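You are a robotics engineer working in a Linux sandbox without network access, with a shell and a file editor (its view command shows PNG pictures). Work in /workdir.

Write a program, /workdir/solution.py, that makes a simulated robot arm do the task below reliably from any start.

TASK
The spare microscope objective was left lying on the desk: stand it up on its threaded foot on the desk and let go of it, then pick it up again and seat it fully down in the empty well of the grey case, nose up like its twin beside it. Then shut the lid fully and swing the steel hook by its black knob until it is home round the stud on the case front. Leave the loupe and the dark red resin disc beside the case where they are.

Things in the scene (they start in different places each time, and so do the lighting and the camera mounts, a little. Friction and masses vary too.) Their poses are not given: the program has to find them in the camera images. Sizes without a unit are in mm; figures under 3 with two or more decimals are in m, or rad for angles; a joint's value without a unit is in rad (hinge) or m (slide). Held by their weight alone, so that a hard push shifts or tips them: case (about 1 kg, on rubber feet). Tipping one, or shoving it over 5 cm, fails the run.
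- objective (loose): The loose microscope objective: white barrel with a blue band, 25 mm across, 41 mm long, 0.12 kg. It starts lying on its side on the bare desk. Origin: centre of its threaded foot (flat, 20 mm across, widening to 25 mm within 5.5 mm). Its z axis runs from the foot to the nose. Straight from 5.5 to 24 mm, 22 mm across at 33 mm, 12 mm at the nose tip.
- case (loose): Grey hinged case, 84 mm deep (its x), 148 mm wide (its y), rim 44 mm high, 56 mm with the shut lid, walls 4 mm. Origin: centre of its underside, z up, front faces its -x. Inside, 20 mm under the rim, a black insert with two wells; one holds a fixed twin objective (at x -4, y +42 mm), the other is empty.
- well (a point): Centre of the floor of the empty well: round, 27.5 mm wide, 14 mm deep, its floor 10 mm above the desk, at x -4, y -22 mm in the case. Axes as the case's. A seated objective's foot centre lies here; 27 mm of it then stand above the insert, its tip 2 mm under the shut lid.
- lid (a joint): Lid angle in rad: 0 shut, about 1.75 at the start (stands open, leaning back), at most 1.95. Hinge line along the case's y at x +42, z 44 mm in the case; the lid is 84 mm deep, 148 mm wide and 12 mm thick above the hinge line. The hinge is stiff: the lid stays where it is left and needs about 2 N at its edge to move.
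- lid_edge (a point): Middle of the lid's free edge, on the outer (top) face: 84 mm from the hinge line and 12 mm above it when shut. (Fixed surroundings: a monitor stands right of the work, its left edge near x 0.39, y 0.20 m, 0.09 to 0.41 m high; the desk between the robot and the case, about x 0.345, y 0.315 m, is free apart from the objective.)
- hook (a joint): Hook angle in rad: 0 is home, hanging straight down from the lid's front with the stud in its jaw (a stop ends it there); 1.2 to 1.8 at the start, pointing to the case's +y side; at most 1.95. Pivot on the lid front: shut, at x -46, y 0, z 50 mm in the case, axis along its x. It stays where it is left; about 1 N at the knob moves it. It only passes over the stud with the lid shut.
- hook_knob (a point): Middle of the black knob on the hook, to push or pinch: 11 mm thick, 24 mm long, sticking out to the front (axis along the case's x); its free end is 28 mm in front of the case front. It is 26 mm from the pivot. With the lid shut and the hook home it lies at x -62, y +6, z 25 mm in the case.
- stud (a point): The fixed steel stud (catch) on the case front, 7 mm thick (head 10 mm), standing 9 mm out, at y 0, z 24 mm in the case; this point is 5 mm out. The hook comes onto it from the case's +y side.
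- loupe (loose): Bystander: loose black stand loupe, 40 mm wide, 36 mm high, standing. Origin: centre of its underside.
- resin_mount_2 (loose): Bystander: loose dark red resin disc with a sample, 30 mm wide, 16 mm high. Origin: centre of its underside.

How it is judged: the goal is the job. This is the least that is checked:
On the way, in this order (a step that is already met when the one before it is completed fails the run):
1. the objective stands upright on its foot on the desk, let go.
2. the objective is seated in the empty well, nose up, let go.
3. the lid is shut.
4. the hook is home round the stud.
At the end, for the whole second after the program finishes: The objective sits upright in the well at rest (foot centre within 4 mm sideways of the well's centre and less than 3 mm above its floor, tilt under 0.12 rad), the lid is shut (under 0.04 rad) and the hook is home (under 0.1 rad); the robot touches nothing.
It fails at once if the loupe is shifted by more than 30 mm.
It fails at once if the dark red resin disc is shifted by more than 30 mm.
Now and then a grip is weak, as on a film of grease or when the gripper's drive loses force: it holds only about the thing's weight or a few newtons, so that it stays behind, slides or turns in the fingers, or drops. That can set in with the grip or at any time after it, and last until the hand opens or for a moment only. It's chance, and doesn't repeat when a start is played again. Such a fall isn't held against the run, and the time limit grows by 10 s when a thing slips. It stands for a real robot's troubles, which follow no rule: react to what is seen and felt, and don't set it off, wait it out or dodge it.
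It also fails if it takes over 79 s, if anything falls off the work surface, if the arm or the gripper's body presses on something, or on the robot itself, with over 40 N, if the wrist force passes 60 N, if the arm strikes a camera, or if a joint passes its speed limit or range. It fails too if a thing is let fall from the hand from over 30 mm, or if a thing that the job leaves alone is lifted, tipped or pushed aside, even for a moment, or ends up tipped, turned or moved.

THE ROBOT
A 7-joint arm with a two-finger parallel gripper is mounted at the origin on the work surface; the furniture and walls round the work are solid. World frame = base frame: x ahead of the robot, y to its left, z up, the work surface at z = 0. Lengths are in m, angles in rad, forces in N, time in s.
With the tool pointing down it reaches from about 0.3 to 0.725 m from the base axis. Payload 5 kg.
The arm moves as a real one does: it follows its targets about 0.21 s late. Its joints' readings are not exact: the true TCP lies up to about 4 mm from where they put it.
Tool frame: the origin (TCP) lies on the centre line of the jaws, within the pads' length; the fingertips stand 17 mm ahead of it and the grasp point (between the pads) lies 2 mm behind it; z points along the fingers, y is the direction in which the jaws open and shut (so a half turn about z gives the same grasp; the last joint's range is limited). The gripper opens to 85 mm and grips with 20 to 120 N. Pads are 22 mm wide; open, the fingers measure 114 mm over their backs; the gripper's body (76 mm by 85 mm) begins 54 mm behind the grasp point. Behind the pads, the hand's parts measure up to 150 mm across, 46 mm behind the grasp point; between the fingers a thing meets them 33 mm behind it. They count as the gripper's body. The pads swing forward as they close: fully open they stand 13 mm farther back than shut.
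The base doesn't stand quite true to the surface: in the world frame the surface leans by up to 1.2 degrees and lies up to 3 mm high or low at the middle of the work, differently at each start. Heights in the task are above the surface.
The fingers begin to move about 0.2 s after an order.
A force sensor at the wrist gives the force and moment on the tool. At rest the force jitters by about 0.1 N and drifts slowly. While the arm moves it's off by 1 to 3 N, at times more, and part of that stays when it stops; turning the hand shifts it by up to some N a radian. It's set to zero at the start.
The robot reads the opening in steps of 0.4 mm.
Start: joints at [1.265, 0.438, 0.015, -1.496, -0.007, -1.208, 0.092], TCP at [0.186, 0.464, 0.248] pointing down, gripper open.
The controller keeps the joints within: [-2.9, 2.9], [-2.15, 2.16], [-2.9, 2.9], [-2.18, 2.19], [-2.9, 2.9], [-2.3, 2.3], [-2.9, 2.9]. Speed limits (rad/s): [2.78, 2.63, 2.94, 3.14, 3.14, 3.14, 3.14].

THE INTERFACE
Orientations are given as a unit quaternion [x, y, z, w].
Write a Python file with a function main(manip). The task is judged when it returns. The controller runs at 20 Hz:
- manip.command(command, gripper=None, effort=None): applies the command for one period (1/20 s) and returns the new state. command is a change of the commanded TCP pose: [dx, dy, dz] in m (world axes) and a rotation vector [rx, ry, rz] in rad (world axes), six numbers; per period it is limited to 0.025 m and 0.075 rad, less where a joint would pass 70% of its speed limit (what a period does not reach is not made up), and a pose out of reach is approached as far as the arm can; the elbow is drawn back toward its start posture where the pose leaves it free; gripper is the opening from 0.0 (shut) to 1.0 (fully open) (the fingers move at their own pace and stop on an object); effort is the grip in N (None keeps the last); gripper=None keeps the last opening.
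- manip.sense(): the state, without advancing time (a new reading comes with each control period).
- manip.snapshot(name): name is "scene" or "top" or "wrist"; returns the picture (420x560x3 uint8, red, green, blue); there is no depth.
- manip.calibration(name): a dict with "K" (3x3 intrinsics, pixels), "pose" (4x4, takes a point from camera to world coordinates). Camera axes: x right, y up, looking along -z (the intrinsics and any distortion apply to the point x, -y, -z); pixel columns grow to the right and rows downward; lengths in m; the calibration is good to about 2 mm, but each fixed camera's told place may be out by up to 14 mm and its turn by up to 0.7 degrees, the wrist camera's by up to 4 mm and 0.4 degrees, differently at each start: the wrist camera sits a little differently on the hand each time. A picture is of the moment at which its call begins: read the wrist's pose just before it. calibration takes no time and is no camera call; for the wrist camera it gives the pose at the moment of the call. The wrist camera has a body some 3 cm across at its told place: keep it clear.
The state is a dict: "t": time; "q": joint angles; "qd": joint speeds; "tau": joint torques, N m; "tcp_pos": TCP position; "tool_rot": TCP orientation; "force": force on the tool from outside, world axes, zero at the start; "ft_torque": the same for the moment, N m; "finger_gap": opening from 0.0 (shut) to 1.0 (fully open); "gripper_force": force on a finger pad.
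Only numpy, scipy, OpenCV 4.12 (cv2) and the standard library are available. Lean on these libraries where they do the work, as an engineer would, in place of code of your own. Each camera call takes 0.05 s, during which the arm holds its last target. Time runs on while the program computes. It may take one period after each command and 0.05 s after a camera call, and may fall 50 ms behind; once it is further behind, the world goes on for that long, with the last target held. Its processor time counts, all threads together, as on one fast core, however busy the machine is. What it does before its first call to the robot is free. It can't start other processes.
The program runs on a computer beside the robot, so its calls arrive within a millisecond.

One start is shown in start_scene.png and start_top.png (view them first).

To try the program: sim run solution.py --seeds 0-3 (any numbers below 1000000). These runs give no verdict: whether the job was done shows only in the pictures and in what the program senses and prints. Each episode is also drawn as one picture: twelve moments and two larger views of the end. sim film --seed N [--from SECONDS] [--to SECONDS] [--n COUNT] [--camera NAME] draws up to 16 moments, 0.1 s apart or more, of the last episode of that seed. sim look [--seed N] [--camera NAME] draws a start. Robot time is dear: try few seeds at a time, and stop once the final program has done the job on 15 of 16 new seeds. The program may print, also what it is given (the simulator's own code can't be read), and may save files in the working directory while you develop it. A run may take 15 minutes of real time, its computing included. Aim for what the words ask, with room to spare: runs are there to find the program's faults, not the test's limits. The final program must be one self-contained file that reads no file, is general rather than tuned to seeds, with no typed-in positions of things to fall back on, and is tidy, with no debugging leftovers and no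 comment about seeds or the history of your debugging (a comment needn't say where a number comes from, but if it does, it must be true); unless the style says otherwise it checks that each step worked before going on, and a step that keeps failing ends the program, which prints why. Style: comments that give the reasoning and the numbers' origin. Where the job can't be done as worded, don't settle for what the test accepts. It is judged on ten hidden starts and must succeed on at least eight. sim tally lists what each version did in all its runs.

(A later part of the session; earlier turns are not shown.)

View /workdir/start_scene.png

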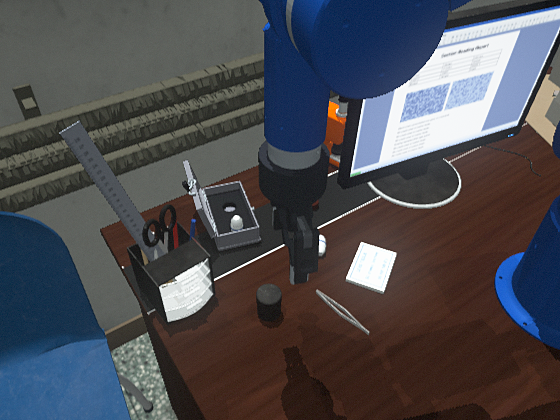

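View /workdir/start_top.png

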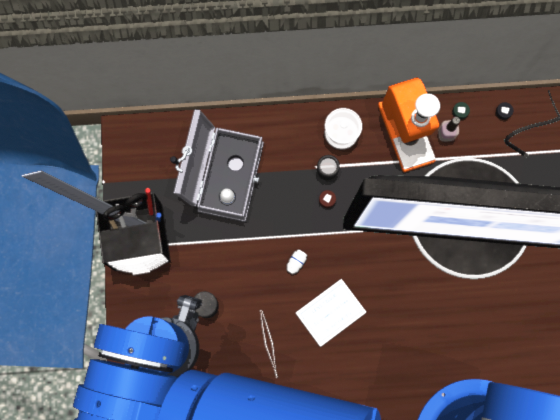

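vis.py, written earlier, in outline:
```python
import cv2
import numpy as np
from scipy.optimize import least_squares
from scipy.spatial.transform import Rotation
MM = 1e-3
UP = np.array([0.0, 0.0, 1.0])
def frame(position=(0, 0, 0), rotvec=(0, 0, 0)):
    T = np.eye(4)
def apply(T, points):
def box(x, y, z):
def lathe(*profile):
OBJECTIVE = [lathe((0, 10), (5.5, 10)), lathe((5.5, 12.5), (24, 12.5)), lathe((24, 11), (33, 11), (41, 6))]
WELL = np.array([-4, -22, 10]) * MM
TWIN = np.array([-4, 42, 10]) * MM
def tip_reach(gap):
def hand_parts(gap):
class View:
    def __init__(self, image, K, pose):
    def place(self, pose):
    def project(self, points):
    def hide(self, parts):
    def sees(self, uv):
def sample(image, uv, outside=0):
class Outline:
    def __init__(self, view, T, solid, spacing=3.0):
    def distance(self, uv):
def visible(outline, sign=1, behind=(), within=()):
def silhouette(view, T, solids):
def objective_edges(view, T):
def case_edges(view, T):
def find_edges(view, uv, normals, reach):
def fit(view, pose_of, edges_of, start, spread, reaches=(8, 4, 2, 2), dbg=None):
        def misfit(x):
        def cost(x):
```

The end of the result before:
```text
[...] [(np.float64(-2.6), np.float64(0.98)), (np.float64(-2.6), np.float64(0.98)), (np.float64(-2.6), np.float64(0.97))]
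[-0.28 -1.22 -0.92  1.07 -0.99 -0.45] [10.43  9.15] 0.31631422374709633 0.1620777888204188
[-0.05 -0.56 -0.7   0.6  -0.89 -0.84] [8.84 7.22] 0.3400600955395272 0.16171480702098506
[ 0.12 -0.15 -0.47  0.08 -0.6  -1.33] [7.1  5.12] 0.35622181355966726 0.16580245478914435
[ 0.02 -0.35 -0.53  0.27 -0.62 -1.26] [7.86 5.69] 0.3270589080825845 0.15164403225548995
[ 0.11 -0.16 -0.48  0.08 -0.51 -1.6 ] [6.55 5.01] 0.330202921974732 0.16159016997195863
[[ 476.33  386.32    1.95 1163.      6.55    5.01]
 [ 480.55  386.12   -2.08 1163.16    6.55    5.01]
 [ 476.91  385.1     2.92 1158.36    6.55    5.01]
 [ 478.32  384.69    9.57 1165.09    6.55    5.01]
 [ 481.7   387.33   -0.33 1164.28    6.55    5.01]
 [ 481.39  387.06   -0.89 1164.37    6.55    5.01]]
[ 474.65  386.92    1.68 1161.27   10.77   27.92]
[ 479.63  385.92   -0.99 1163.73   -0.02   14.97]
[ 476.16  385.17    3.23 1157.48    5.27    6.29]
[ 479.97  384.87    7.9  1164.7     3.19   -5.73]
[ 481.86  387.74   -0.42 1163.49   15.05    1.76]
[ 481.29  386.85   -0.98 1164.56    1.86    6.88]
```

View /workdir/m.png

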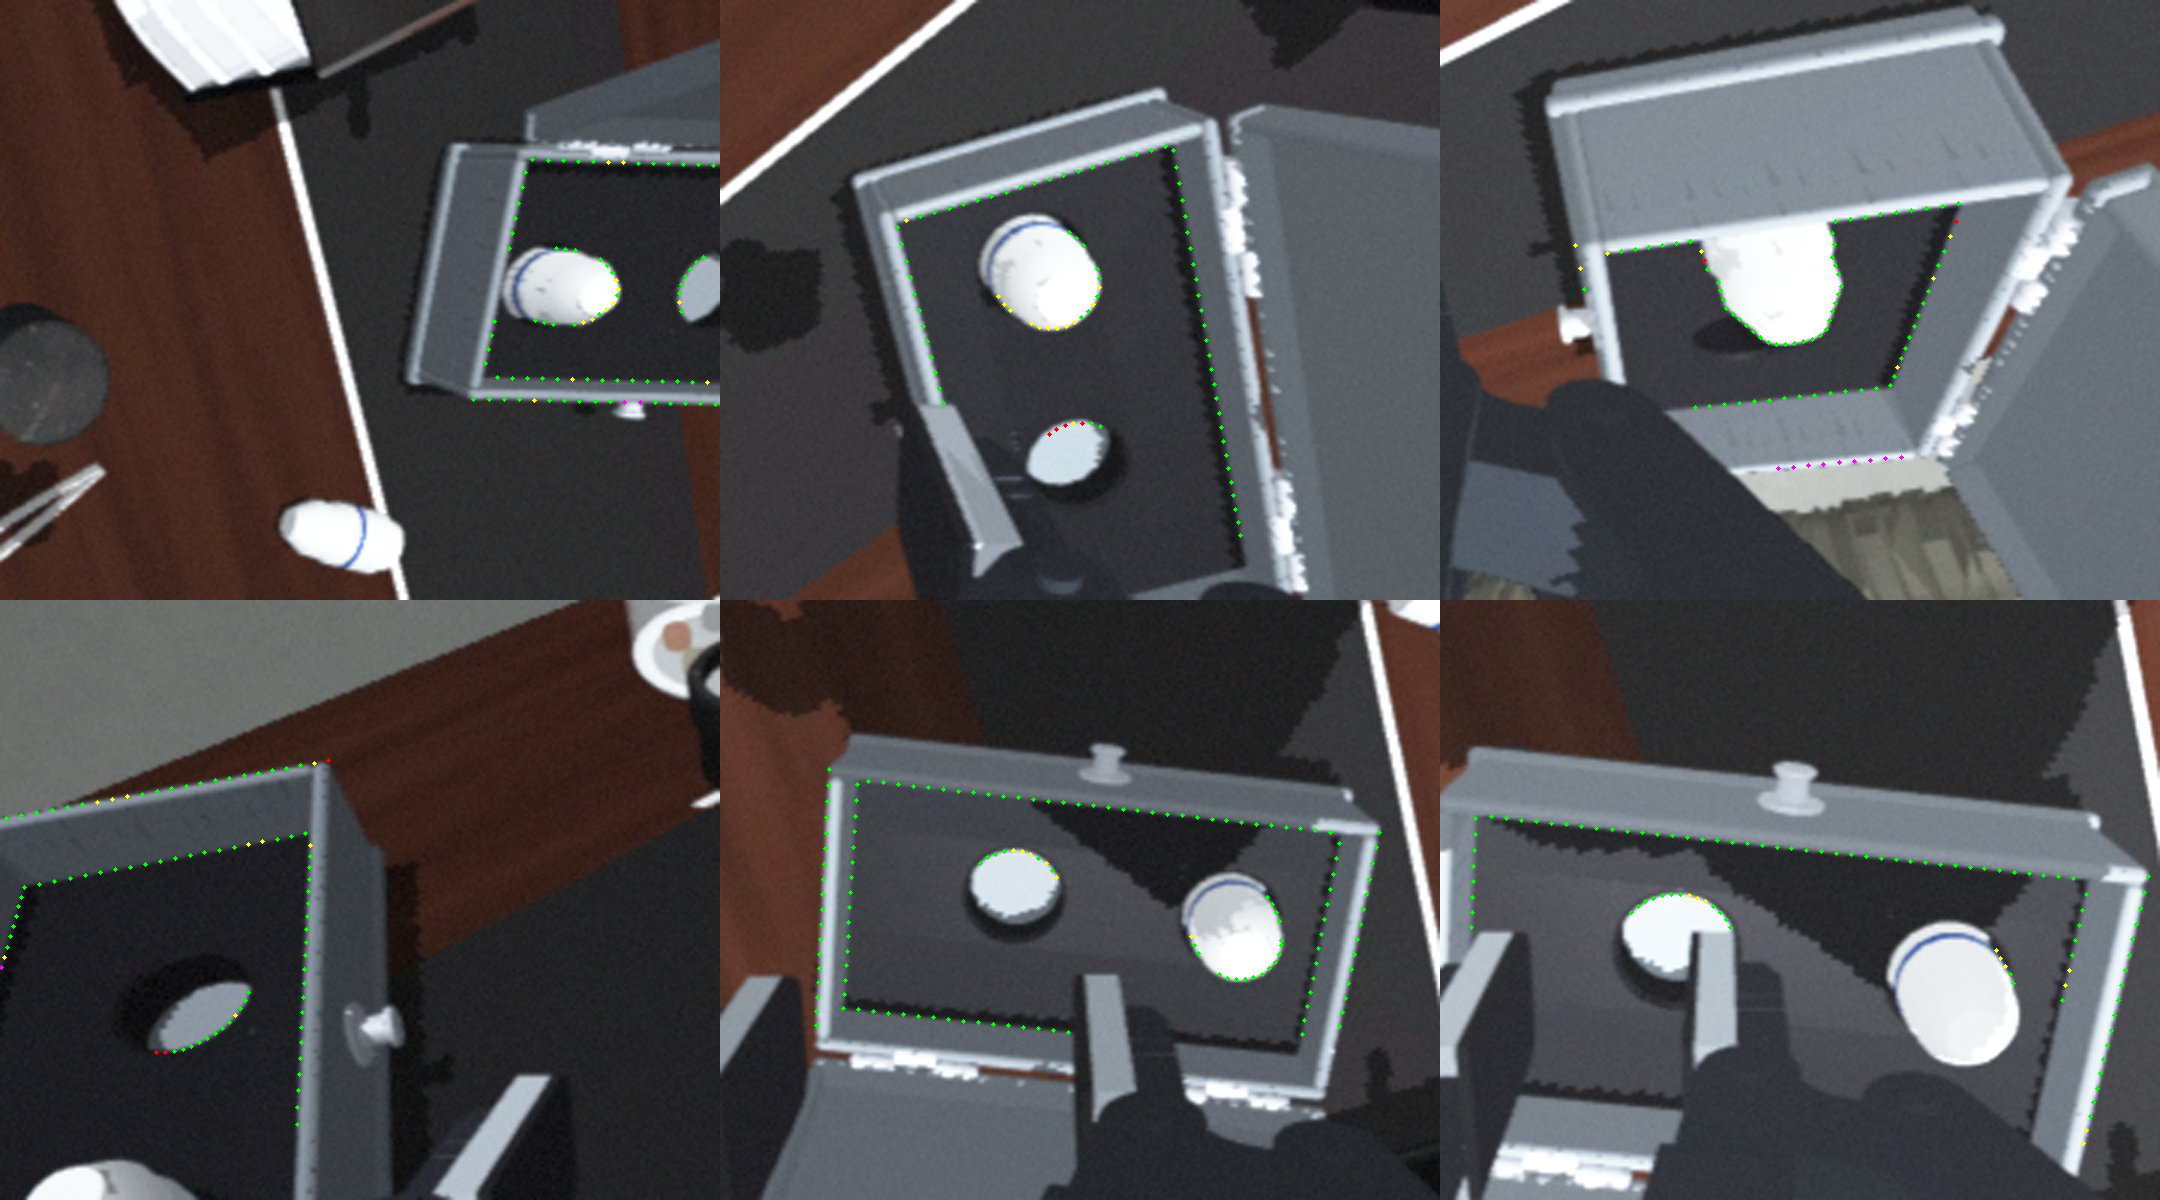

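```bash
cd /workdir; cat > t4.py <<'E'
from vis import *
import pickle
log,sh,top,c=pickle.load(open('d/p1.pkl','rb'))
for i,a,b in [(0,(413,95),(476,335)),(8,(3,38),(125,292)),(4,(158,3),(268,335)),(6,(388,3),(442,370)),(5,(358,3),(410,295)),(2,(262,212),(557,72)),(7,(380,3),(420,250))]:
    v=View(sh[i][2],sh[i][1]['K'],np.eye(4));a=np.array(a,float);b=np.array(b,float)
    u=np.linspace(0,1,100);uv=a+u[:,None]*(b-a);n=np.array([(b-a)[1],-(b-a)[0]]);n/=np.linalg.norm(n);N=np.tile(n,(100,1))
    o1,f1=find_edges(v,uv,N,8);o2,f2=find_edges(v,uv,-N,8);m=f1&f2;o=(o1-o2)/2
    f=least_squares(lambda p:np.polyval(p,2*u[m]-1)-o[m],[0,0,0],loss='cauchy',f_scale=.2)
    d=(uv[50]-v.K[:2,2])@n;L=np.linalg.norm(b-a)/2
    print(i,m.sum(),f.x.round(2),np.median(np.abs(f.fun)).round(2),'k1',f.x[0]/(d*L*L)*323**2,d)
E
python3 t4.py
```

```text
0 92 [-0.02 -1.12 -1.05] 0.05 k1 -0.0009672913791413236 161.7215564014557
8 100 [-0.02 -1.01  0.9 ] 0.06 k1 0.0006405059371245673 -172.3038875732602
4 94 [-0.02  2.37  0.07] 0.09 k1 0.001503835589476587 -47.12837198059301
6 77 [ 0.04  6.94 -1.46] 0.09 k1 0.0008164855003228388 141.35982153510858
5 100 [-0.01  3.67 -2.48] 0.07 k1 -0.00036557943602853754 117.33088857487495
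2 85 [ 0.08  3.92 -3.14] 0.06 k1 0.5734202034505922 0.570201633114526
7 100 [-0.01  2.39  2.68] 0.08 k1 -0.00045897656419689856 136.12022631737415
```

```bash
cd /workdir; cat > solution.py <<'E'
"""Stand the spare objective up, seat it in its case, shut the lid and swing the hook home.

Everything is measured with the wrist camera, by fitting the things' known shapes to edges in the
picture. The camera is first tied to the fingers it sees, and each thing is measured again just
before it is touched, so that the errors of the mount and of the joint readings largely cancel.
Every contact with something rigid ends in a slow move that stops on force.

Shapes are written in mm and come from the task's description unless a comment says otherwise.
"""
import cv2
import numpy as np
from scipy.optimize import least_squares
from scipy.spatial.transform import Rotation

MM = 1e-3
DEG = np.pi / 180
PERIOD = 0.05
UP = np.array([0.0, 0.0, 1.0])


class Setback(Exception):
    """A step did not work; it may be tried again after a fresh look."""


class GiveUp(Exception):
    """The job cannot go on."""


# ---------------------------------------------------------------- geometry

def frame(position=(0, 0, 0), rotvec=(0, 0, 0)):
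    T = np.eye(4)
    T[:3, :3] = cv2.Rodrigues(np.array(rotvec, float))[0]
    T[:3, 3] = position
    return T


def apply(T, points):
    return np.asarray(points) @ T[:3, :3].T + T[:3, 3]


def heading_of(vector):
    return np.arctan2(vector[1], vector[0])


def level(heading):
    return np.array([np.cos(heading), np.sin(heading), 0.0])


def near(angle, reference):
    """The same direction as angle, within half a turn of reference."""
    return reference + (angle - reference + np.pi) % (2 * np.pi) - np.pi


def box(x, y, z):
    return np.array([(a, b, c) for c in z for a in x for b in y]) * MM


def lathe(*profile):
    """Rings of points about the z axis, one for each (height, radius)."""
    a = np.linspace(0, 2 * np.pi, 36, endpoint=False)
    return np.vstack([np.c_[r * np.cos(a), r * np.sin(a), np.full_like(a, z)] for z, r in profile]) * MM


# A hand pose is six numbers: the TCP, a level rotation vector by which the hand leans from
# pointing straight down, and the heading of its camera side. The heading is never wrapped, so
# moving between two poses cannot wind the last joint the wrong way round.

def hand_frame(pose):
    return frame(pose[:3], (*pose[3:5], 0)) @ frame(rotvec=pose[5] * UP) @ frame(rotvec=(np.pi, 0, 0))


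def hand_pose(T):
    """The inverse of hand_frame, with the heading that keeps the last joint nearest its middle."""
    lean = Rotation.align_vectors([-T[:3, 2]], [UP])[0]
    heading = near(heading_of(lean.inv().apply(T[:3, 0])), heading_of(T[:3, 3]))
    return np.r_[T[:3, 3], lean.as_rotvec()[:2], heading]


def reaching(point, heading, tilt=0.0, towards=0.0, with_point=(0, 0, 0)):
    """The pose that brings with_point (tool frame) to point, the hand tilted towards a heading."""
    pose = np.r_[0, 0, 0, tilt * level(towards + np.pi / 2)[:2], heading]
    pose[:3] = point - apply(hand_frame(pose), with_point)
    return pose


def shifted(pose, offset):
    return pose + np.r_[offset, 0, 0, 0]


def backed(pose, distance):
    return shifted(pose, -distance * hand_frame(pose)[:3, 2])


# ---------------------------------------------------------------- the things and the hand

OBJECTIVE = [lathe((0, 10), (5.5, 10)), lathe((5.5, 12.5), (24, 12.5)), lathe((24, 11), (33, 11), (41, 6))]
RADIUS = 12.5 * MM
MIDDLE = np.array([0, 0, 20]) * MM
WELL = np.array([-4, -22, 10]) * MM
TWIN = np.array([-4, 42, 10]) * MM
INSERT_TOP = 24 * MM
HINGE = np.array([42, 0, 44]) * MM
KNOB_ARM = np.hypot(6, 25) * MM         # from the hook's pivot to the knob
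KNOB_HOME = np.arctan2(6, 25)           # the knob's angle from straight down with the hook home

# The patch of desk that the task calls free: looked at first, and used to stand the objective on.
FREE_DESK = np.array([0.345, 0.315, 0.0])
# Fixed surroundings to keep the hand out of: the monitor, and the pen holder as the top camera shows it.
FURNITURE = [box((330, 430), (-200, 225), (80, 420)), box((320, 480), (490, 620), (0, 140))]

# Fitted to the robot's own joint and TCP readings: the shoulder's height, and wrist centre to TCP.
SHOULDER = np.array([0, 0, 0.331])
HAND_LENGTH = 0.342
# Shoulder to wrist: the elbow is at its limit at 0.36 m and straight at 0.76 m.
ARM_SPAN = (0.375, 0.72)
# The last joint's 2.9 rad, less a margin for what the other joints' posture adds.
MOST_TWIST = 2.65

FULL_GAP = 85 * MM
OPEN_GAP = 37 * MM      # 6 mm of room on each side of the barrel, and little width near the case
GRIP = 30               # N; friction then carries the objective's 1.2 N many times over


def tip_reach(gap):
    """TCP to fingertips. A 57.5 mm link gives the stated 17 mm shut and 4 mm fully open."""
    return (17 - 57.2 + np.sqrt(57.5 ** 2 - (gap / MM / 2 - 5.5) ** 2)) * MM


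def finger_parts(gap, side):
    """Pad, knuckle, inner and outer link as lofts between two rectangles, a little oversize."""
    g, tip = gap / MM / 2, tip_reach(gap) / MM
    lofts = [((11, g, g + 8, tip), (11, g, g + 8, tip - 38)),
             ((14, g, g + 15, tip - 18), (14, g, g + 33, tip - 51)),
             ((20, g, g + 15, tip - 38), (20, 5, 22, -85)),
             ((14, g, g + 33, tip - 51), (14, 30, 69, -85))]
    return [np.vstack([box((-x, x), (side * y0, side * y1), [z]) for x, y0, y1, z in loft]) for loft in lofts]


def hand_parts(gap):
    return [box((-38, 38), (-43, 43), (-56, -125))] + finger_parts(gap, -1) + finger_parts(gap, 1)


def hand_cloud(gap, camera):
    """Points that fill the hand and the 3 cm body of the camera on it."""
    ends = np.c_[np.linspace(0, 1, 7), np.linspace(1, 0, 7)]
    blend = np.kron(ends, np.kron(ends, ends))
    return np.vstack([blend @ part for part in hand_parts(gap) + [camera + box(*[(-15, 15)] * 3)]])


def box_distance(points, corners):
    low, high = corners.min(0), corners.max(0)
    outside = np.maximum(low - points, points - high)
    return (np.linalg.norm(np.maximum(outside, 0), axis=1) + np.minimum(outside.max(1), 0)).min()


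def clearance(cloud, case):
    """The least distance from the points to the open case, its twin objective and the furniture."""
    local = apply(np.linalg.inv(case), cloud)
    body = [box((-42, -38), (-74, 74), (0, 44)), box((38, 42), (-74, 74), (0, 44)),
            box((-42, 42), (-74, -70), (0, 44)), box((-42, 42), (70, 74), (0, 44)),
            box((-51, -42), (-5, 5), (19, 29)), box((-12.5, 12.5), (-12.5, 12.5), (0, 41)) + TWIN]
    on_lid = apply(np.linalg.inv(frame(HINGE, (0, 1.7, 0))), local)
    return min(*(box_distance(local, part) for part in body),
               box_distance(on_lid, box((-84, 0), (-74, 74), (0, 12))),
               *(box_distance(cloud, part) for part in FURNITURE))


def arm_span(pose):
    return np.linalg.norm(backed(pose, HAND_LENGTH)[:3] - SHOULDER)


def within_reach(pose):
    twist = pose[5] - heading_of(backed(pose, HAND_LENGTH))
    return ARM_SPAN[0] < arm_span(pose) < ARM_SPAN[1] and abs(twist) < MOST_TWIST


# ---------------------------------------------------------------- fitting shapes to pictures

def sample(image, uv, outside=0):
    grid = np.float32(uv).reshape(len(uv), -1, 2)
    return cv2.remap(image, grid, None, cv2.INTER_LINEAR, borderValue=outside).reshape(uv.shape[:-1])


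class View:
    """A wrist picture, with where the hand and the camera on it were."""

    def __init__(self, image, K, tool, camera, gap):
        self.image, self.tool, self.gap = image, tool, gap
        # Blue parts white and grey best from the red-brown desk, and the band is bright in it too.
        self.blue = cv2.GaussianBlur(image[..., 2].astype(np.float32), (0, 0), 0.6)
        self.focal = K[0][0]
        self.eye = apply(tool, camera[:3, 3])
        self.P = K @ np.diag([1.0, -1.0, -1.0]) @ np.linalg.inv(tool @ camera)[:3]
        self.hidden = self.shadow_of(hand_parts(gap))

    def project(self, points):
        h = np.asarray(points) @ self.P[:, :3].T + self.P[:, 3]
        return h[..., :2] / np.maximum(h[..., 2:], 0.01)

    def on_plane(self, uv, height):
        ray = np.linalg.solve(self.P[:, :3], [*uv, 1.0])
        return self.eye + ray * (height - self.eye[2]) / ray[2]

    def shadow_of(self, parts):
        """The pixels covered by convex parts given in the tool frame."""
        mask = np.zeros(self.blue.shape, np.uint8)
        for part in parts:
            corners = self.project(apply(self.tool, part)).round().astype(np.int32)
            cv2.fillConvexPoly(mask, cv2.convexHull(corners), 1)
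        return mask


class Outline:
    """The outline of a convex solid in a view, as evenly spaced points on the solid."""

    def __init__(self, view, T, solid, spacing=3.0):
        uv = view.project(apply(T, solid))
        order = cv2.convexHull(np.float32(uv), returnPoints=False).ravel()
        self.corners = uv[order]
        side = np.roll(self.corners, -1, 0) - self.corners
        length = np.linalg.norm(side, axis=1) + 1e-9
        self.sides = np.c_[side[:, 1], -side[:, 0]] / length[:, None]
        run = np.r_[0, np.cumsum(length)]
        at = np.arange(spacing / 2, run[-1], max(spacing, run[-1] / 200))
        i = np.searchsorted(run, at) - 1
        share = ((at - run[i]) / length[i])[:, None]
        self.points = solid[order][i] * (1 - share) + solid[np.roll(order, -1)][i] * share
        self.normals = self.sides[i]
        self.uv = view.project(apply(T, self.points))

    def distance(self, uv):
        return (uv @ self.sides.T - (self.corners * self.sides).sum(1)).max(1)

    def edges(self, bright=True, outside=(), inside=()):
        """Rows of (point on the solid, image direction from bright to dark), for the stretches
        of the outline that lie outside and inside the other outlines given."""
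        keep = np.ones(len(self.uv), bool)
        for other in outside:
            keep &= other.distance(self.uv) > 1
        for other in inside:
            keep &= other.distance(self.uv) < -1
        return np.c_[self.points, self.normals if bright else -self.normals][keep]


def objective_edges(view, T, above=-1.0):
    outlines = [Outline(view, T, solid) for solid in OBJECTIVE]
    edges = np.vstack([o.edges(outside=[p for p in outlines if p is not o]) for o in outlines])
    return edges[edges[:, 2] > above]


def sunk_objective_edges(view, T):
    """An objective in a well: its lowest 14 mm are hidden."""
    return objective_edges(view, T, above=14 * MM)


def open_case_edges(view, T):
    """The black insert against the walls, the rim against the desk, the well's mouth against
    its bright floor, and the twin. The rim is rounded; the tenths are fitted to pictures of it."""
    rim = Outline(view, T, box((-38, 38), (-70, 70), [43.7]), 5)
    insert = Outline(view, T, box((-37.7, 37.7), (-69.7, 69.7), [24]), 5)
    outer = Outline(view, T, box((-41.6, 41.6), (-73.6, 73.6), (0, 42.8)), 5).edges()
    mouth, floor = (Outline(view, T, lathe((z, 13.75)) + WELL) for z in (14, 0))
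    barrel, nose = (Outline(view, T, solid + TWIN) for solid in OBJECTIVE[1:])
    twin = np.vstack([barrel.edges(True, [nose], [rim, insert]), nose.edges(True, [barrel], [rim, insert])])
    return np.vstack([rim.edges(False, [barrel, nose], [insert]), insert.edges(False, [barrel, nose], [rim]),
                      outer[(outer[:, 2] > 42.7 * MM) & (outer[:, 0] < 38 * MM)],
                      mouth.edges(True, [barrel, nose], [floor, rim]), twin[twin[:, 2] > INSERT_TOP]])


def pad_edges(view, T):
    """The pads' light grey sides; how far they lie from the gripping faces is measured in pictures."""
    g, tip = view.gap / MM / 2, tip_reach(view.gap) / MM
    sides = [box([11], (s * (g + 1.65), s * (g + 6.87)), (tip - 30, tip)) for s in (-1, 1)]
    edges = np.vstack([Outline(view, T, side, 1.5).edges() for side in sides])
    return edges[edges[:, 2] > (tip - 26) * MM]


def find_edges(view, uv, normals, reach):
    """How far along each normal the picture steps from bright to dark, and whether it does.
    Steps are compared by their ratio, which shadows and exposure change little."""
    offsets = np.arange(-reach - 1.5, reach + 1.6, 0.5)
    profile = sample(view.blue, uv[:, None] + offsets[:, None] * normals[:, None])
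    contrast = (profile[:, :-6] - profile[:, 6:]) / (profile[:, :-6] + profile[:, 6:] + 20)
    drop = profile[:, :-2] - profile[:, 2:]
    before, here, after = drop[:, 1:-3], drop[:, 2:-2], drop[:, 3:-1]
    offsets = offsets[3:-3]
    score = np.where((here >= before) & (here > after), contrast, 0) * np.exp(-0.5 * (offsets / reach) ** 2)
    best = np.arange(len(uv)), score.argmax(1)
    bend = np.minimum(before[best] - 2 * here[best] + after[best], -1e-6)
    return offsets[best[1]] + 0.25 * np.clip((before[best] - after[best]) / bend, -1, 1), score[best] > 0.08


def fit(view, edges_of, pose_of, spread, reaches=(8, 4, 2, 2), hidden=None):
    """Fit pose_of(x) to the picture; x starts at zero and is expected within about spread.
    Returns the pose and the share of the outline in sight that lies on an edge of the picture."""
    hidden = view.hidden if hidden is None else hidden
    x = np.zeros(len(spread))
    for reach in reaches:
        T = pose_of(x * spread)
        edges = edges_of(view, T)
        uv = view.project(apply(T, edges[:, :3]))
        seen = sample(hidden, uv, outside=1) == 0 if len(uv) else []
        if np.sum(seen) < 15:
            return T, 0.0
        edges, uv = edges[seen], uv[seen]
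        offset, found = find_edges(view, uv, edges[:, 3:], reach)
        points, normals = edges[found, :3], edges[found, 3:]
        target = (uv[found] * normals).sum(1) + offset[found]

        def misfit(x):
            return (view.project(apply(pose_of(x * spread), points)) * normals).sum(1) - target

        def cost(x):
            # Stray edges are discounted (Cauchy), while the prior on x stays quadratic.
            r = misfit(x) / (reach / 4)
            return np.r_[np.sign(r) * np.sqrt(np.log1p(r * r)), x]

        x = least_squares(cost, x, method="lm", max_nfev=10 * len(x), xtol=1e-3, ftol=1e-3).x
    return pose_of(x * spread), np.sum(np.abs(misfit(x)) < 0.8) / len(edges)


def best_of(fits, enough=0.9):
    """The best (pose, quality) among fits, which are made only until one is good enough."""
    best = None, 0.0
    for result in fits:
        best = max(best, result, key=lambda r: r[1])
        if best[1] >= enough:
            break
    return best


def fit_case(view, guess, edges_of=open_case_edges, reaches=(8, 4, 2, 2)):
    """Several starting heights, as the rim and the walls show parallel edges a few pixels apart."""
    return best_of(fit(view, edges_of, lambda x: frame(guess[:3, 3] + x[:3] + rise * UP, (*x[3:5], 0))
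                       @ frame(rotvec=(heading_of(guess[:3, 0]) + x[5]) * UP),
                       [6 * MM, 6 * MM, 3 * MM, 0.006, 0.006, 0.05], reaches)
                   for rise in (0, 4 * MM, -4 * MM))


def fit_objective(view, guess, edges_of=objective_edges, reaches=(10, 5, 2, 2), tipping=0.0):
    """Refine a resting objective: it may shift and turn about the vertical, and tip only if allowed."""
    middle = apply(guess, MIDDLE)
    spread = [8 * MM, 8 * MM, 3 * MM, tipping + 1e-4, tipping + 1e-4, 0.3]
    return fit(view, edges_of, lambda x: frame(middle + x[:3], x[3:]) @ frame(-middle) @ guess, spread, reaches)


def lying(middle, heading):
    return frame(middle, heading * UP) @ frame(rotvec=(0, np.pi / 2, 0)) @ frame(-MIDDLE)


def is_upright(T):
    return T[2, 2] > np.cos(0.35)


def white_blobs(view):
    """Bright patches of about the objective's size as (pixel, direction of length), those with
    the most blue in them first. An opening of 12 mm wipes out the mat's line and the case's rim."""
    scale = view.focal / view.eye[2]
    disc = cv2.getStructuringElement(cv2.MORPH_ELLIPSE, (int(12 * MM * scale) | 1,) * 2)
    solid = cv2.morphologyEx(view.blue, cv2.MORPH_OPEN, disc)
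    blueness = view.image[..., 2].astype(int) - view.image[..., 0]
    blobs = []
    for threshold in (100, 135, 170, 205):
        count, labels, stats, centres = cv2.connectedComponentsWithStats(np.uint8(solid > threshold))
        for i in range(1, count):
            is_new = all(np.linalg.norm(centres[i] - blob[1]) > 6 * MM * scale for blob in blobs)
            if is_new and 350 < stats[i, cv2.CC_STAT_AREA] / (scale * MM) ** 2 < 1700:
                rows, columns = np.nonzero(labels == i)
                length = np.linalg.eigh(np.cov(columns, rows))[1][:, 1]
                blobs.append((np.percentile(blueness[rows, columns], 99), centres[i], length))
    return [blob[1:] for blob in sorted(blobs, key=lambda blob: -blob[0])]


def find_case(view):
    """Take each white blob for the twin, and swing the case about it until the rim lies on
    something bright and the insert on something dark."""
    along = np.linspace(-1, 1, 15)
    loop = np.vstack([np.c_[along, np.full(15, s)][:, ::k] for s in (-1, 1) for k in (-1, 1)])
    rim, insert = (np.c_[loop * half, np.full(len(loop), z)] * MM for half, z in (((40, 72), 43), ((26, 58), 24)))
    guesses = []
    for pixel, _ in white_blobs(view):
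        twin = view.on_plane(pixel, 33 * MM) * [1, 1, 0]
        swings = np.array([frame(twin, a * UP) @ frame(-TWIN * [1, 1, 0]) for a in np.arange(0, 360, 2) * DEG])
        bright, dark = (np.log(sample(view.blue, view.project([apply(T, points) for T in swings])) + 20)
                        for points in (rim, insert))
        score = np.percentile(bright, 30, axis=1) - np.percentile(dark, 70, axis=1)
        guesses.append((score.max(), swings[score.argmax()]))
    guesses.sort(key=lambda guess: -guess[0])
    return best_of((fit_case(view, T) for _, T in guesses[:3]), enough=0.65)


def find_objective(view, case):
    """The loose objective, lying or standing, on the desk or in the case."""
    def fits():
        for pixel, length in white_blobs(view):
            local = apply(np.linalg.inv(case), view.on_plane(pixel, case[2, 3] + 35 * MM))
            if np.linalg.norm((local - TWIN)[:2]) < 15 * MM:
                continue
            in_case = np.all(np.abs(local[:2]) < (38 * MM, 70 * MM))
            floor = case[2, 3] + (INSERT_TOP if in_case else 0)
            middle = view.on_plane(pixel, floor + RADIUS)
            heading = heading_of(view.on_plane(pixel + length, floor + RADIUS) - middle)
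            guesses = [lying(middle, heading), lying(middle, heading + np.pi),
                       frame(view.on_plane(pixel, floor + MIDDLE[2]) - MIDDLE)]
            T, quality = max((fit_objective(view, T, reaches=(6, 3, 2)) for T in guesses), key=lambda r: r[1])
            if shows_band(view, T):
                yield T, quality
    return best_of(fits(), enough=0.75)


def shows_band(view, T):
    """Whether there is blue round the barrel's middle: this tells the objective from the loupe's
    lens and the well's floor, which are pale and of the same width."""
    barrel = lathe(*((z, 12.5) for z in np.arange(13, 21, 0.5)))
    uv = view.project(apply(T, barrel))
    blueness = sample(view.image[..., 2].astype(np.float32) - view.image[..., 0], uv).reshape(-1, 36)
    return np.sum(blueness.max(0) - np.median(blueness) > 20) >= 5


# ---------------------------------------------------------------- moving

class Arm:
    def __init__(self, manip):
        self.manip = manip
        self.state = manip.sense()
        self.goal = hand_pose(self.tool)
        self.opening = FULL_GAP
        self.camera = np.linalg.inv(self.tool) @ np.array(manip.calibration("wrist")["pose"])

    @property
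    def tool(self):
        return frame(self.state["tcp_pos"], Rotation.from_quat(self.state["tool_rot"]).as_rotvec())

    @property
    def gap(self):
        return self.state["finger_gap"] * FULL_GAP

    @property
    def force(self):
        return np.array(self.state["force"])

    def step(self, goal=None):
        goal = self.goal if goal is None else goal
        turn = Rotation.from_matrix(hand_frame(goal)[:3, :3] @ hand_frame(self.goal)[:3, :3].T)
        command = np.r_[goal[:3] - self.goal[:3], turn.as_rotvec()]
        self.state = self.manip.command(command, self.opening / FULL_GAP, GRIP)
        self.goal = goal

    def move(self, *poses, speed=0.25):
        """Go through the poses at an even pace, with smooth ramps at both ends. Turning is held to
        1.3 rad/s, inside the controller's 1.5, so that none of a command is cut off and lost."""
        path = np.array([self.goal, *poses])
        legs = np.diff(path, axis=0)
        times = np.maximum(np.linalg.norm(legs[:, :3], axis=1) / speed, np.linalg.norm(legs[:, 3:], axis=1) / 1.3)
        clock = np.r_[0, np.cumsum(times + 1e-6)]
        pace = np.convolve(np.ones(int(clock[-1] / PERIOD) + 1), np.hanning(11)[1:-1])
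        calm, trail = self.force, []
        for t in clock[-1] * np.cumsum(pace) / pace.sum():
            trail.append(self.goal)
            self.step(np.array([np.interp(t, clock, column) for column in path.T]))
            if np.linalg.norm(self.force - calm) > 20:
                # The arm is some four periods behind its goal, so go back farther than that.
                for pose in trail[:-9:-1]:
                    self.step(pose)
                raise Setback("the hand bumped into something")

    def settle(self, tolerance=0.6 * MM):
        """Wait until the arm has caught up with its goal and stands nearly still."""
        for _ in range(24):
            before = np.array(self.state["tcp_pos"])
            self.step()
            now = self.state["tcp_pos"]
            if np.linalg.norm(now - self.goal[:3]) < tolerance and np.linalg.norm(now - before) < tolerance / 3:
                return

    def creep(self, offset, speed, limit=3.0, give_way=False):
        """Move slowly by offset; returns whether something resisted with limit newtons first.
        The arm is stiff and 0.2 s late, so the force peaks at about 6 N for each mm/s."""
        direction = offset / np.linalg.norm(offset)
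        steps = int(np.ceil(np.linalg.norm(offset) / speed / PERIOD))
        calm = self.force
        for i in range(steps + 4):
            force = self.force - calm
            against = -force @ direction
            if against > limit:
                self.step(shifted(self.goal, direction * ((self.state["tcp_pos"] - self.goal[:3]) @ direction)))
                return True
            across = force + against * direction
            aside = 0.15 * MM * across / np.linalg.norm(across) if give_way and np.linalg.norm(across) > 2 else 0
            self.step(shifted(self.goal, offset / steps * (i < steps) + aside))
        return False

    def set_fingers(self, opening):
        """Order an opening and wait until the fingers have started (0.2 s) and stopped again."""
        self.opening = opening
        gaps = []
        while len(gaps) < 8 or (np.ptp(gaps[-3:]) > 0.5 * MM and len(gaps) < 40):
            self.step()
            gaps.append(self.gap)

    def look(self):
        self.state = self.manip.sense()
        K = np.array(self.manip.calibration("wrist")["K"])
        return View(self.manip.snapshot("wrist"), K, self.tool, self.camera, self.gap)


# ---------------------------------------------------------------- the job

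class Job:
    def __init__(self, manip):
        self.arm = Arm(manip)
        self.case = None        # pose of the case
        self.objective = None   # pose of the objective while it rests and its place is known
        self.desk = 0.0         # height of the desk near the free patch
        self.has_stood = False
        self.camera_tied = False

    def report(self, text):
        print(f"{self.arm.state['t']:5.1f} s  {text}")

    def run(self):
        self.persist("find the case", self.find_case, 3)
        self.persist("seat the objective", self.seat_objective, 6)
        self.persist("shut the lid", self.shut_lid, 3)
        self.persist("swing the hook home", self.swing_hook, 3)

    def persist(self, name, step, tries):
        for attempt in range(tries):
            try:
                return step(attempt)
            except Setback as setback:
                self.report(f"setback: {setback}")
        raise GiveUp(f"could not {name} in {tries} tries")

    # ---- looking

    def survey(self, attempt):
        """Look from high above the free desk, moved towards the far side where the case is; the
        camera is turned to the left, where the tilted grasp will want it. Retries look from elsewhere."""
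        arm = self.arm
        bearing = heading_of(FREE_DESK)
        out, aside = [(0.05, -0.02), (0.11, 0.0), (-0.03, 0.02)][attempt % 3]
        spot = FREE_DESK + out * level(bearing) + aside * level(bearing + np.pi / 2) + 0.19 * UP
        arm.opening = OPEN_GAP
        self.rise(0.15)
        arm.move(reaching(spot, bearing + 70 * DEG))
        arm.settle(3 * MM)
        return arm.look()

    def tie_camera(self, view):
        """Shift the camera's told place until the pads appear where they are."""
        T, quality = fit(view, pad_edges, lambda x: view.tool @ frame(x), [4 * MM] * 3, (14, 7, 3, 2),
                         hidden=np.zeros_like(view.hidden))
        if quality < 0.8:
            raise Setback("the pads do not stand out in the picture")
        self.arm.camera = np.linalg.inv(T) @ view.tool @ self.arm.camera
        self.camera_tied = True

    def find_case(self, attempt):
        view = self.survey(attempt)
        if not self.camera_tied:
            self.tie_camera(view)
            view = self.arm.look()
        case, quality = find_case(view)
        if quality < 0.6:
            raise Setback("the case is not in sight")
        self.case, self.desk = case, case[2, 3]
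        self.spot_objective(view)
        self.report(f"case found at {case[:3, 3].round(3)}")

    def spot_objective(self, view):
        T, quality = find_objective(view, self.case)
        self.objective = T if quality > 0.65 else None

    def measure_case(self, view, edges_of=open_case_edges):
        case, quality = fit_case(view, self.case, edges_of)
        if quality < 0.55:
            raise Setback("the case does not show where it was")
        self.case = case

    def measure_objective(self, guess):
        self.arm.settle(1.5 * MM)
        T, quality = fit_objective(self.arm.look(), guess)
        if quality < 0.6:
            raise Setback("the objective does not show where it was")
        if not self.over_case(T):
            self.desk = apply(T, np.vstack(OBJECTIVE))[:, 2].min()
        return T

    def measure_hold(self, view, held):
        """The objective's pose in the tool frame. Flat pads leave it free only to slide and turn
        in their own plane; the finger on the camera's side is the only one that can hide it."""
        self.check_grip()
        middle = apply(held, MIDDLE) * [1, 0, 1]
        hidden = view.shadow_of(finger_parts(view.gap, 1))
        T, quality = best_of((fit(view, objective_edges,
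                                  lambda x: view.tool @ frame(middle + (x[0], 0, x[1]), (0, turn + x[2], 0))
                                  @ frame(-apply(held, MIDDLE)) @ held, [3 * MM, 3 * MM, 0.1], (10, 5, 2, 2), hidden)
                              for turn in (0, 0.35, -0.35, 0.7, -0.7)), enough=0.65)
        if quality < 0.4:
            raise Setback("the objective has slipped out of its place in the fingers")
        return np.linalg.inv(view.tool) @ T

    # ---- helpers

    def over_case(self, T):
        return np.all(np.abs(apply(np.linalg.inv(self.case) @ T, MIDDLE)[:2]) < (42 * MM, 74 * MM))

    def room(self, pose):
        cloud = hand_cloud(OPEN_GAP, self.arm.camera[:3, 3])
        return min(clearance(apply(hand_frame(backed(pose, back)), cloud), self.case) for back in (0, 15 * MM, 35 * MM))

    def free_spot(self):
        """The free patch, moved away from the case if need be to leave the hand 85 mm."""
        local = apply(np.linalg.inv(self.case), FREE_DESK)[:2]
        away = local - np.clip(local, (-42 * MM, -74 * MM), (42 * MM, 74 * MM))
        spot = FREE_DESK + self.case[:3, :2] @ away * max(0, 85 * MM / np.linalg.norm(away) - 1)
        return np.r_[spot[:2], self.desk]

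    def front_heading(self, point):
        """Jaws along the case and the camera to its front, clear of the lid, as far as the last joint allows."""
        bearing = heading_of(point)
        return np.clip(near(heading_of(-self.case[:3, 0]), bearing), bearing - MOST_TWIST, bearing + MOST_TWIST)

    def rise(self, height):
        if self.arm.goal[2] < height:
            self.arm.move(shifted(self.arm.goal, (height - self.arm.goal[2]) * UP))

    def check_grip(self):
        if self.arm.gap < 20 * MM:
            raise Setback("the objective has slipped from the fingers")

    def grasp(self, pose, T):
        """Close on the objective resting at T; returns its pose in the tool frame."""
        self.arm.move(pose, speed=0.08)
        self.arm.settle()
        self.arm.set_fingers(0.0)
        if abs(self.arm.gap - 2 * RADIUS) > 2.5 * MM:
            raise Setback("the fingers did not close on the barrel")
        return np.linalg.inv(self.arm.tool) @ T

    def lowest(self, pose, held):
        """The height of the lowest point of the hand and the objective in it."""
        points = np.vstack([apply(held, np.vstack(OBJECTIVE)), *hand_parts(2 * RADIUS)])
        return apply(hand_frame(pose), points)[:, 2].min()

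    def set_down(self, pose, held):
        """Lower the objective at pose until it is felt to touch the desk, let go and draw back."""
        arm = self.arm
        arm.move(shifted(pose, (self.desk + 3.5 * MM - self.lowest(pose, held)) * UP), speed=0.08)
        arm.settle(1 * MM)
        touched = arm.creep(-9 * MM * UP, 4 * MM, limit=2.0)
        self.check_grip()
        if not touched:
            raise Setback("the desk was not felt where it should be")
        T = arm.tool @ held
        arm.set_fingers(OPEN_GAP)
        arm.move(backed(arm.goal, 45 * MM))
        return T

    # ---- the objective

    def seat_objective(self, attempt):
        """Take the objective on from however it now rests, so that a slip costs only its own step."""
        try:
            for retry in range(3):
                if self.objective is None:
                    self.spot_objective(self.survey(retry))
            if self.objective is None:
                raise GiveUp("the objective is nowhere in sight")
            T, self.objective = self.objective, None
            if not is_upright(T):
                if self.tilted_grasp(T) is None:
                    T = self.lay_out(T)
                T = self.stand_up(T)
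            self.carry_to_well(T)
        except Setback:
            self.let_go()
            raise

    def let_go(self):
        """After a setback: what is still held is lowered onto whatever is below before the hand opens."""
        arm = self.arm
        if arm.opening == 0 and arm.gap > 8 * MM:
            arm.settle(2 * MM)
            arm.creep(-(arm.goal[2] - self.desk) * UP, 8 * MM)
        arm.set_fingers(OPEN_GAP)
        arm.move(backed(arm.goal, 40 * MM))

    def tilted_grasp(self, T):
        """A grasp on the lying objective with the hand tilted over its nose, or None if there is
        no room. Upright, the hand will be tilted by the rest of the right angle. The pads' low
        corner goes 3 mm above the desk and 21 mm from the foot, which leaves the other corner
        3 mm or more above the foot and puts most of the straight barrel between the pads."""
        heading = near(heading_of(T[:3, 2]), heading_of(T[:3, 3]))
        # Only on the robot's left, away from the monitor, is there room for the tilted arm.
        if self.over_case(T) or not 55 * DEG < heading - heading_of(T[:3, 3]) < 140 * DEG:
            return None
        corner = apply(T, (0, 0, 21 * MM)) + (3 * MM - RADIUS) * UP
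        for tilt in np.array([40, 36, 32]) * DEG:
            pose = reaching(corner, heading, tilt, heading, (11 * MM, 0, tip_reach(2 * RADIUS)))
            if within_reach(pose) and self.room(pose) > 4 * MM:
                return pose
        return None

    def stand_up(self, T):
        """With the hand tilted, about half a turn of the last joint takes the objective from lying
        to upright, while the rest of the arm hardly moves."""
        arm = self.arm
        pose = self.tilted_grasp(T)
        if pose is None:
            raise Setback("there is no room for the tilted grasp")
        arm.move(shifted(backed(pose, 50 * MM), 25 * MM * UP), backed(pose, 35 * MM))
        T = self.measure_objective(T)
        tilt, heading = np.linalg.norm(pose[3:5]), near(heading_of(T[:3, 2]), pose[5])
        corner = apply(T, (0, 0, 21 * MM)) + (3 * MM - RADIUS) * UP
        pose = reaching(corner, heading, tilt, heading, (11 * MM, 0, tip_reach(2 * RADIUS)))
        held = self.grasp(pose, T)
        arm.move(shifted(backed(pose, 12 * MM), 18 * MM * UP), speed=0.1)
        self.check_grip()

        spot = self.free_spot()
        side = heading_of(spot) + 95 * DEG

        def upright(height):
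            tilt = np.clip(np.arctan2(held[0, 2], -held[2, 2]), 25 * DEG, 62 * DEG)
            return reaching(spot + height * UP, side - np.pi, tilt, side, held[:3, 3])

        arm.move(upright(22 * MM))
        arm.settle(3 * MM)
        held = self.measure_hold(arm.look(), held)
        T = self.set_down(upright(0), held)
        return frame(T[:3, 3])

    def lay_out(self, T):
        """Pick a badly placed objective up from above and lay it on the free patch, nose to the left."""
        arm = self.arm

        def top_grasp(T, turn, roll, pitch):
            axis = level(heading_of(T[:3, 2]))
            hand = (frame(apply(T, (0, 0, 15 * MM)), roll * axis) @ frame(rotvec=pitch * np.cross(UP, axis))
                    @ hand_frame(np.r_[0, 0, 0, 0, 0, heading_of(axis) + turn]))
            pose = hand_pose(hand)
            tips = apply(hand, np.vstack([finger_parts(OPEN_GAP, side)[0] for side in (-1, 1)]))
            back = (T[2, 3] - RADIUS + 4 * MM - tips[:, 2].min()) / -hand[2, 2]
            return backed(pose, back)

        leans = [(0, 0), (0, 0.25), (0, -0.25), (0.15, 0), (-0.15, 0), (0.25, 0), (-0.25, 0)]
        turns = sorted((0, np.pi), key=lambda turn: abs(top_grasp(T, turn, 0, 0)[5] - arm.goal[5]))
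        for style in ((turn, *lean) for lean in leans for turn in turns):
            pose = top_grasp(T, *style)
            if within_reach(pose) and self.room(pose) > 0.5 * MM:
                break
        else:
            raise GiveUp("the objective lies where the fingers cannot get round it")
        arm.move(np.r_[pose[:2], max(arm.goal[2], 0.12), pose[3:]], backed(pose, 45 * MM))
        T = self.measure_objective(T)
        pose = top_grasp(T, *style)
        held = self.grasp(pose, T)
        arm.move(backed(pose, (45 if self.over_case(T) else 20) * MM))
        self.check_grip()

        spot = self.free_spot()
        target = lying(spot + RADIUS * UP, heading_of(spot) + 95 * DEG)
        pose = hand_pose(target @ np.linalg.inv(held))
        over = np.r_[pose[:2], arm.goal[2], pose[3:]]
        arm.move(over)
        arm.settle(3 * MM)
        held = self.measure_hold(arm.look(), held)
        T = self.set_down(pose, held)
        self.report("objective laid out on the free desk")
        return lying(apply(T, MIDDLE), heading_of(T[:3, 2]))

    def carry_to_well(self, T):
        """The fingertips take the barrel 17 mm above the foot: that is 7 mm of straight barrel in the
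        pads, and leaves the tips 3 mm above the insert when the foot is down."""
        arm = self.arm
        heading = self.front_heading(T[:3, 3])

        def from_above(T):
            return reaching(apply(T, (0, 0, 17 * MM)), heading, with_point=tip_reach(2 * RADIUS) * UP)

        over = backed(from_above(T), 45 * MM)
        arm.move(np.r_[over[:2], max(over[2], arm.goal[2]), over[3:]], over)
        T = self.measure_objective(T)
        if not self.over_case(T):
            self.has_stood = True
            self.report("objective stands on its foot")
        held = self.grasp(from_above(T), T)

        def above_well(height):
            well = apply(self.case, WELL + height * UP)
            return reaching(well, self.front_heading(well), with_point=held[:3, 3])

        # The foot travels 8 mm above the twin's nose, the highest thing on the way.
        hover = above_well(49 * MM)
        self.rise(hover[2])
        self.check_grip()
        arm.move(hover)
        for _ in range(3):
            arm.settle(1.5 * MM)
            view = arm.look()
            held = self.measure_hold(view, held)
            view.hidden |= view.shadow_of([apply(held, solid) for solid in OBJECTIVE])
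            self.measure_case(view)
            if self.insert(above_well, held):
                break
            arm.move(above_well(49 * MM))
        else:
            raise Setback("the objective will not go down the well")
        arm.set_fingers(OPEN_GAP)
        arm.move(shifted(arm.goal, 75 * MM * UP - 20 * MM * self.case[:3, 0]))
        self.check_seated()

    def insert(self, above_well, held):
        """Feel the foot down the 14 mm well; returns whether it stopped at the floor's depth."""
        arm = self.arm
        arm.move(above_well(17 * MM), speed=0.1)
        arm.settle(0.4 * MM)
        self.check_grip()
        touched = (arm.creep(-13.5 * MM * UP, 8 * MM, give_way=True)
                   or arm.creep(-6 * MM * UP, 4 * MM, give_way=True))
        height = apply(np.linalg.inv(self.case) @ arm.tool, held[:3, 3])[2] - WELL[2]
        self.report(f"foot {'felt' if touched else 'not felt'} {height / MM:.1f} mm above the well's floor as seen")
        return height < 3 * MM

    def check_seated(self):
        self.arm.settle(2 * MM)
        view = self.arm.look()
        self.measure_case(view)
        T, quality = fit_objective(view, self.case @ frame(WELL), sunk_objective_edges, (4, 2, 2))
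        off = apply(np.linalg.inv(self.case), T[:3, 3]) - WELL
        if quality < 0.6 or np.linalg.norm(off[:2]) > 3.5 * MM or off[2] > 4 * MM:
            raise Setback("the objective is not down in the well")
        self.report(f"objective seated, seen {(off / MM).round(1)} mm from the well's floor")

    # ---- lid and hook

    def shut_lid(self, attempt):
        """Draw the lid over with the front corner of the shut fingertips, on an arc 70 mm from the
        hinge so that they hardly slide, and 40 mm to the side away from the hook."""
        arm = self.arm
        corner = (11 * MM, 0, tip_reach(0))
        heading = self.front_heading(self.case[:3, 3])

        def at(local, tilt):
            point = apply(self.case, local)
            return reaching(point, heading, tilt, heading_of(-point), corner)

        def on_lid(angle):
            return apply(frame(HINGE, (0, angle, 0)), np.array([-70, -40, 12]) * MM)

        # Behind the lid even at its widest angle. That is near the end of the arm's reach, so
        # the hand leans back towards the base as far as it must.
        behind = np.array([88, -40, 109]) * MM
        over = behind + 35 * MM * UP
        tilt = next((t for t in np.arange(0, 26) * DEG if arm_span(at(over, t)) < ARM_SPAN[1]), None)
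        if tilt is None:
            raise GiveUp("the lid is out of reach")
        arm.opening = 0.0
        self.rise(at(over, tilt)[2])
        arm.move(at(over, tilt))
        arm.move(at(behind, tilt), speed=0.1)
        arc = [at(on_lid(angle), tilt * min(1, angle / 1.3)) for angle in np.linspace(1.6, 0.05, 20)]
        arm.move(*arc, speed=0.07)
        arm.settle(1 * MM)
        # The hinge takes 2 to 3 N here, so only a clearly larger force is the rim.
        touched = arm.creep(-8 * MM * self.case[:3, 2], 4 * MM, limit=6.0)
        height = apply(np.linalg.inv(self.case) @ arm.tool, corner)[2] - 56 * MM
        arm.move(shifted(arm.goal, 25 * MM * UP))
        if not touched or height > 2 * MM:
            raise Setback(f"the lid stopped {height / MM:.1f} mm above its shut height")
        self.report(f"lid shut, felt {height / MM:.1f} mm above its shut height")

    def swing_hook(self, attempt):
        """The knob's arc starts downward and ends sideways: press it down with the fingertips' end,
        then push it home with their side. The hand keeps to the knob's outer half and leans
        away from the case, so that its knuckles clear the lid."""
        arm = self.arm
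        front = self.front_heading(self.case[:3, 3])

        def at(y, z, x=-69 * MM):
            return reaching(apply(self.case, (x, y, z)), front, 4 * DEG, front, tip_reach(0) * UP)

        def by_knob(angle, aside, above):
            return at(KNOB_ARM * np.sin(angle) + aside * MM, 50 * MM - KNOB_ARM * np.cos(angle) + above * MM)

        arm.move(at(20 * MM, 0.11, -40 * MM))
        arm.settle(2 * MM)
        arm.look()
        # The knob is 5.5 mm in radius and the shut fingertips are 7 mm from their middle to their side.
        arm.move(by_knob(2.1, 0, 12))
        arm.move(*(by_knob(angle, 0, 5.5) for angle in np.linspace(2.1, 0.95, 8)), speed=0.04)
        arm.move(by_knob(0.95, 3, 9), by_knob(0.95, 18, 9), by_knob(0.95, 18, -7), speed=0.06)
        arm.move(*(by_knob(angle, 12.5, -7) for angle in np.linspace(0.95, KNOB_HOME + 0.13, 6)), speed=0.03)
        arm.settle(1 * MM)
        touched = arm.creep(-7 * MM * self.case[:3, 1], 3 * MM, limit=3.0)
        short = apply(np.linalg.inv(self.case) @ arm.tool, tip_reach(0) * UP)[1] - (6 + 12.5) * MM
        self.report(f"hook {touched} {short / MM:.1f}")
        arm.move(shifted(arm.goal, 6 * MM * self.case[:3, 1]))
        arm.move(at(25 * MM, 0.08), at(20 * MM, 0.11, -40 * MM))
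        arm.settle(2 * MM)
        arm.look()


def main(manip):
    job = Job(manip)
    try:
        job.run()
        job.report("done")
    except GiveUp as reason:
        job.report(f"giving up: {reason}")
E
cat > wrap.py <<'E'

import pickle as _pk, time as _tm, os as _os, sys as _sys, traceback as _tb
_main=main; _fit=fit; _rec=dict(log=[],shots=[],fits=[]); _look=Arm.look; _step=Arm.step
def fit(view,edges_of,pose_of,spread,reaches=(8,4,2,2),hidden=None):
    T,q=_fit(view,edges_of,pose_of,spread,reaches,hidden)
    _rec['fits'].append((len(_rec['shots'])-1,edges_of.__name__,T,q,hidden is not None)); return T,q
def _l(self):
    v=_look(self); _rec['shots'].append(dict(t=self.state['t'],image=v.image,K=np.array(self.manip.calibration('wrist')['K']),tool=v.tool,camera=self.camera.copy(),gap=v.gap)); return v
def _s(self,goal=None):
    _step(self,goal); _rec['log'].append((self.state,self.goal,self.opening))
Arm.look=_l; Arm.step=_s
def main(m):
    try: _main(m)
    except Exception: print(_tb.format_exc())
    n=len(_os.listdir('/workdir/d')); _pk.dump(_rec,open(f'/workdir/d/r{n}.pkl','wb')); print('saved',n)
E
cat > dev.sh <<'E'
cat solution.py wrap.py > dev.py; sim run dev.py --seeds $1
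E
cat > show.py <<'E'
import sys,pickle,solution as S,numpy as np,cv2
np.set_printoptions(precision=1,suppress=True,linewidth=170)
r=pickle.load(open(f'd/r{sys.argv[1]}.pkl','rb'));ims=[]
for i,s in enumerate(r['shots']):
    v=S.View(s['image'],s['K'],s['tool'],s['camera'],s['gap']);im=s['image'][...,::-1].copy();best={}
    for k,n,T,q,h in r['fits']:
        if k==i:
            X=np.linalg.inv(s['tool'])@T if h else T
            print(i,round(s['t'],1),n,'H' if h else ' ',round(q,2),X[:3,3]*1e3,np.degrees([S.heading_of(X[:3,0]),S.heading_of(X[:3,2]),np.arccos(np.clip(X[2,2],-1,1))]))
            if q>=best.get(n,(0,0))[1]: best[n]=(T,q)
    for n,(T,q) in best.items():
        for p in v.project(S.apply(T,getattr(S,n)(v,T)[:,:3])): cv2.circle(im,tuple(p.round().astype(int)),0,(0,255,0) if 'case' in n else (0,0,255),-1)
    cv2.putText(im,f"{i} t={s['t']:.1f}",(5,20),0,.6,(0,255,255),2);ims.append(im)
while len(ims)%3: ims.append(ims[0]*0)
cv2.imwrite('m.png',np.vstack([np.hstack(ims[i:i+3]) for i in range(0,len(ims),3)]))
E
sh dev.sh 0
```

```text
seed 0: ran (62.33 s, 0.48 s of it while the program computed)
  peaks (forces smoothed over 0.04 s; joint_speed as a share of its limit): {'wrist_N': 45.92, 'joint_speed': 0.4}
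  printed:
      1.9 s  case found at [ 0.48   0.387 -0.001]
     16.3 s  objective stands on its foot
     20.6 s  setback: the hand bumped into something
     29.7 s  objective stands on its foot
     39.0 s  foot felt 0.3 mm above the well's floor as seen
     40.5 s  objective seated, seen [-0.2  0.1  3.1] mm from the well's floor
     47.9 s  setback: the hand bumped into something
     54.5 s  setback: the lid stopped 2.2 mm above its shut height
     61.0 s  setback: the lid stopped 2.2 mm above its shut height
     61.0 s  giving up: could not shut the lid in 3 tries
    saved 2
seed 0 drawn, picture: /workdir/pics/film_3_0.png
1 run
```

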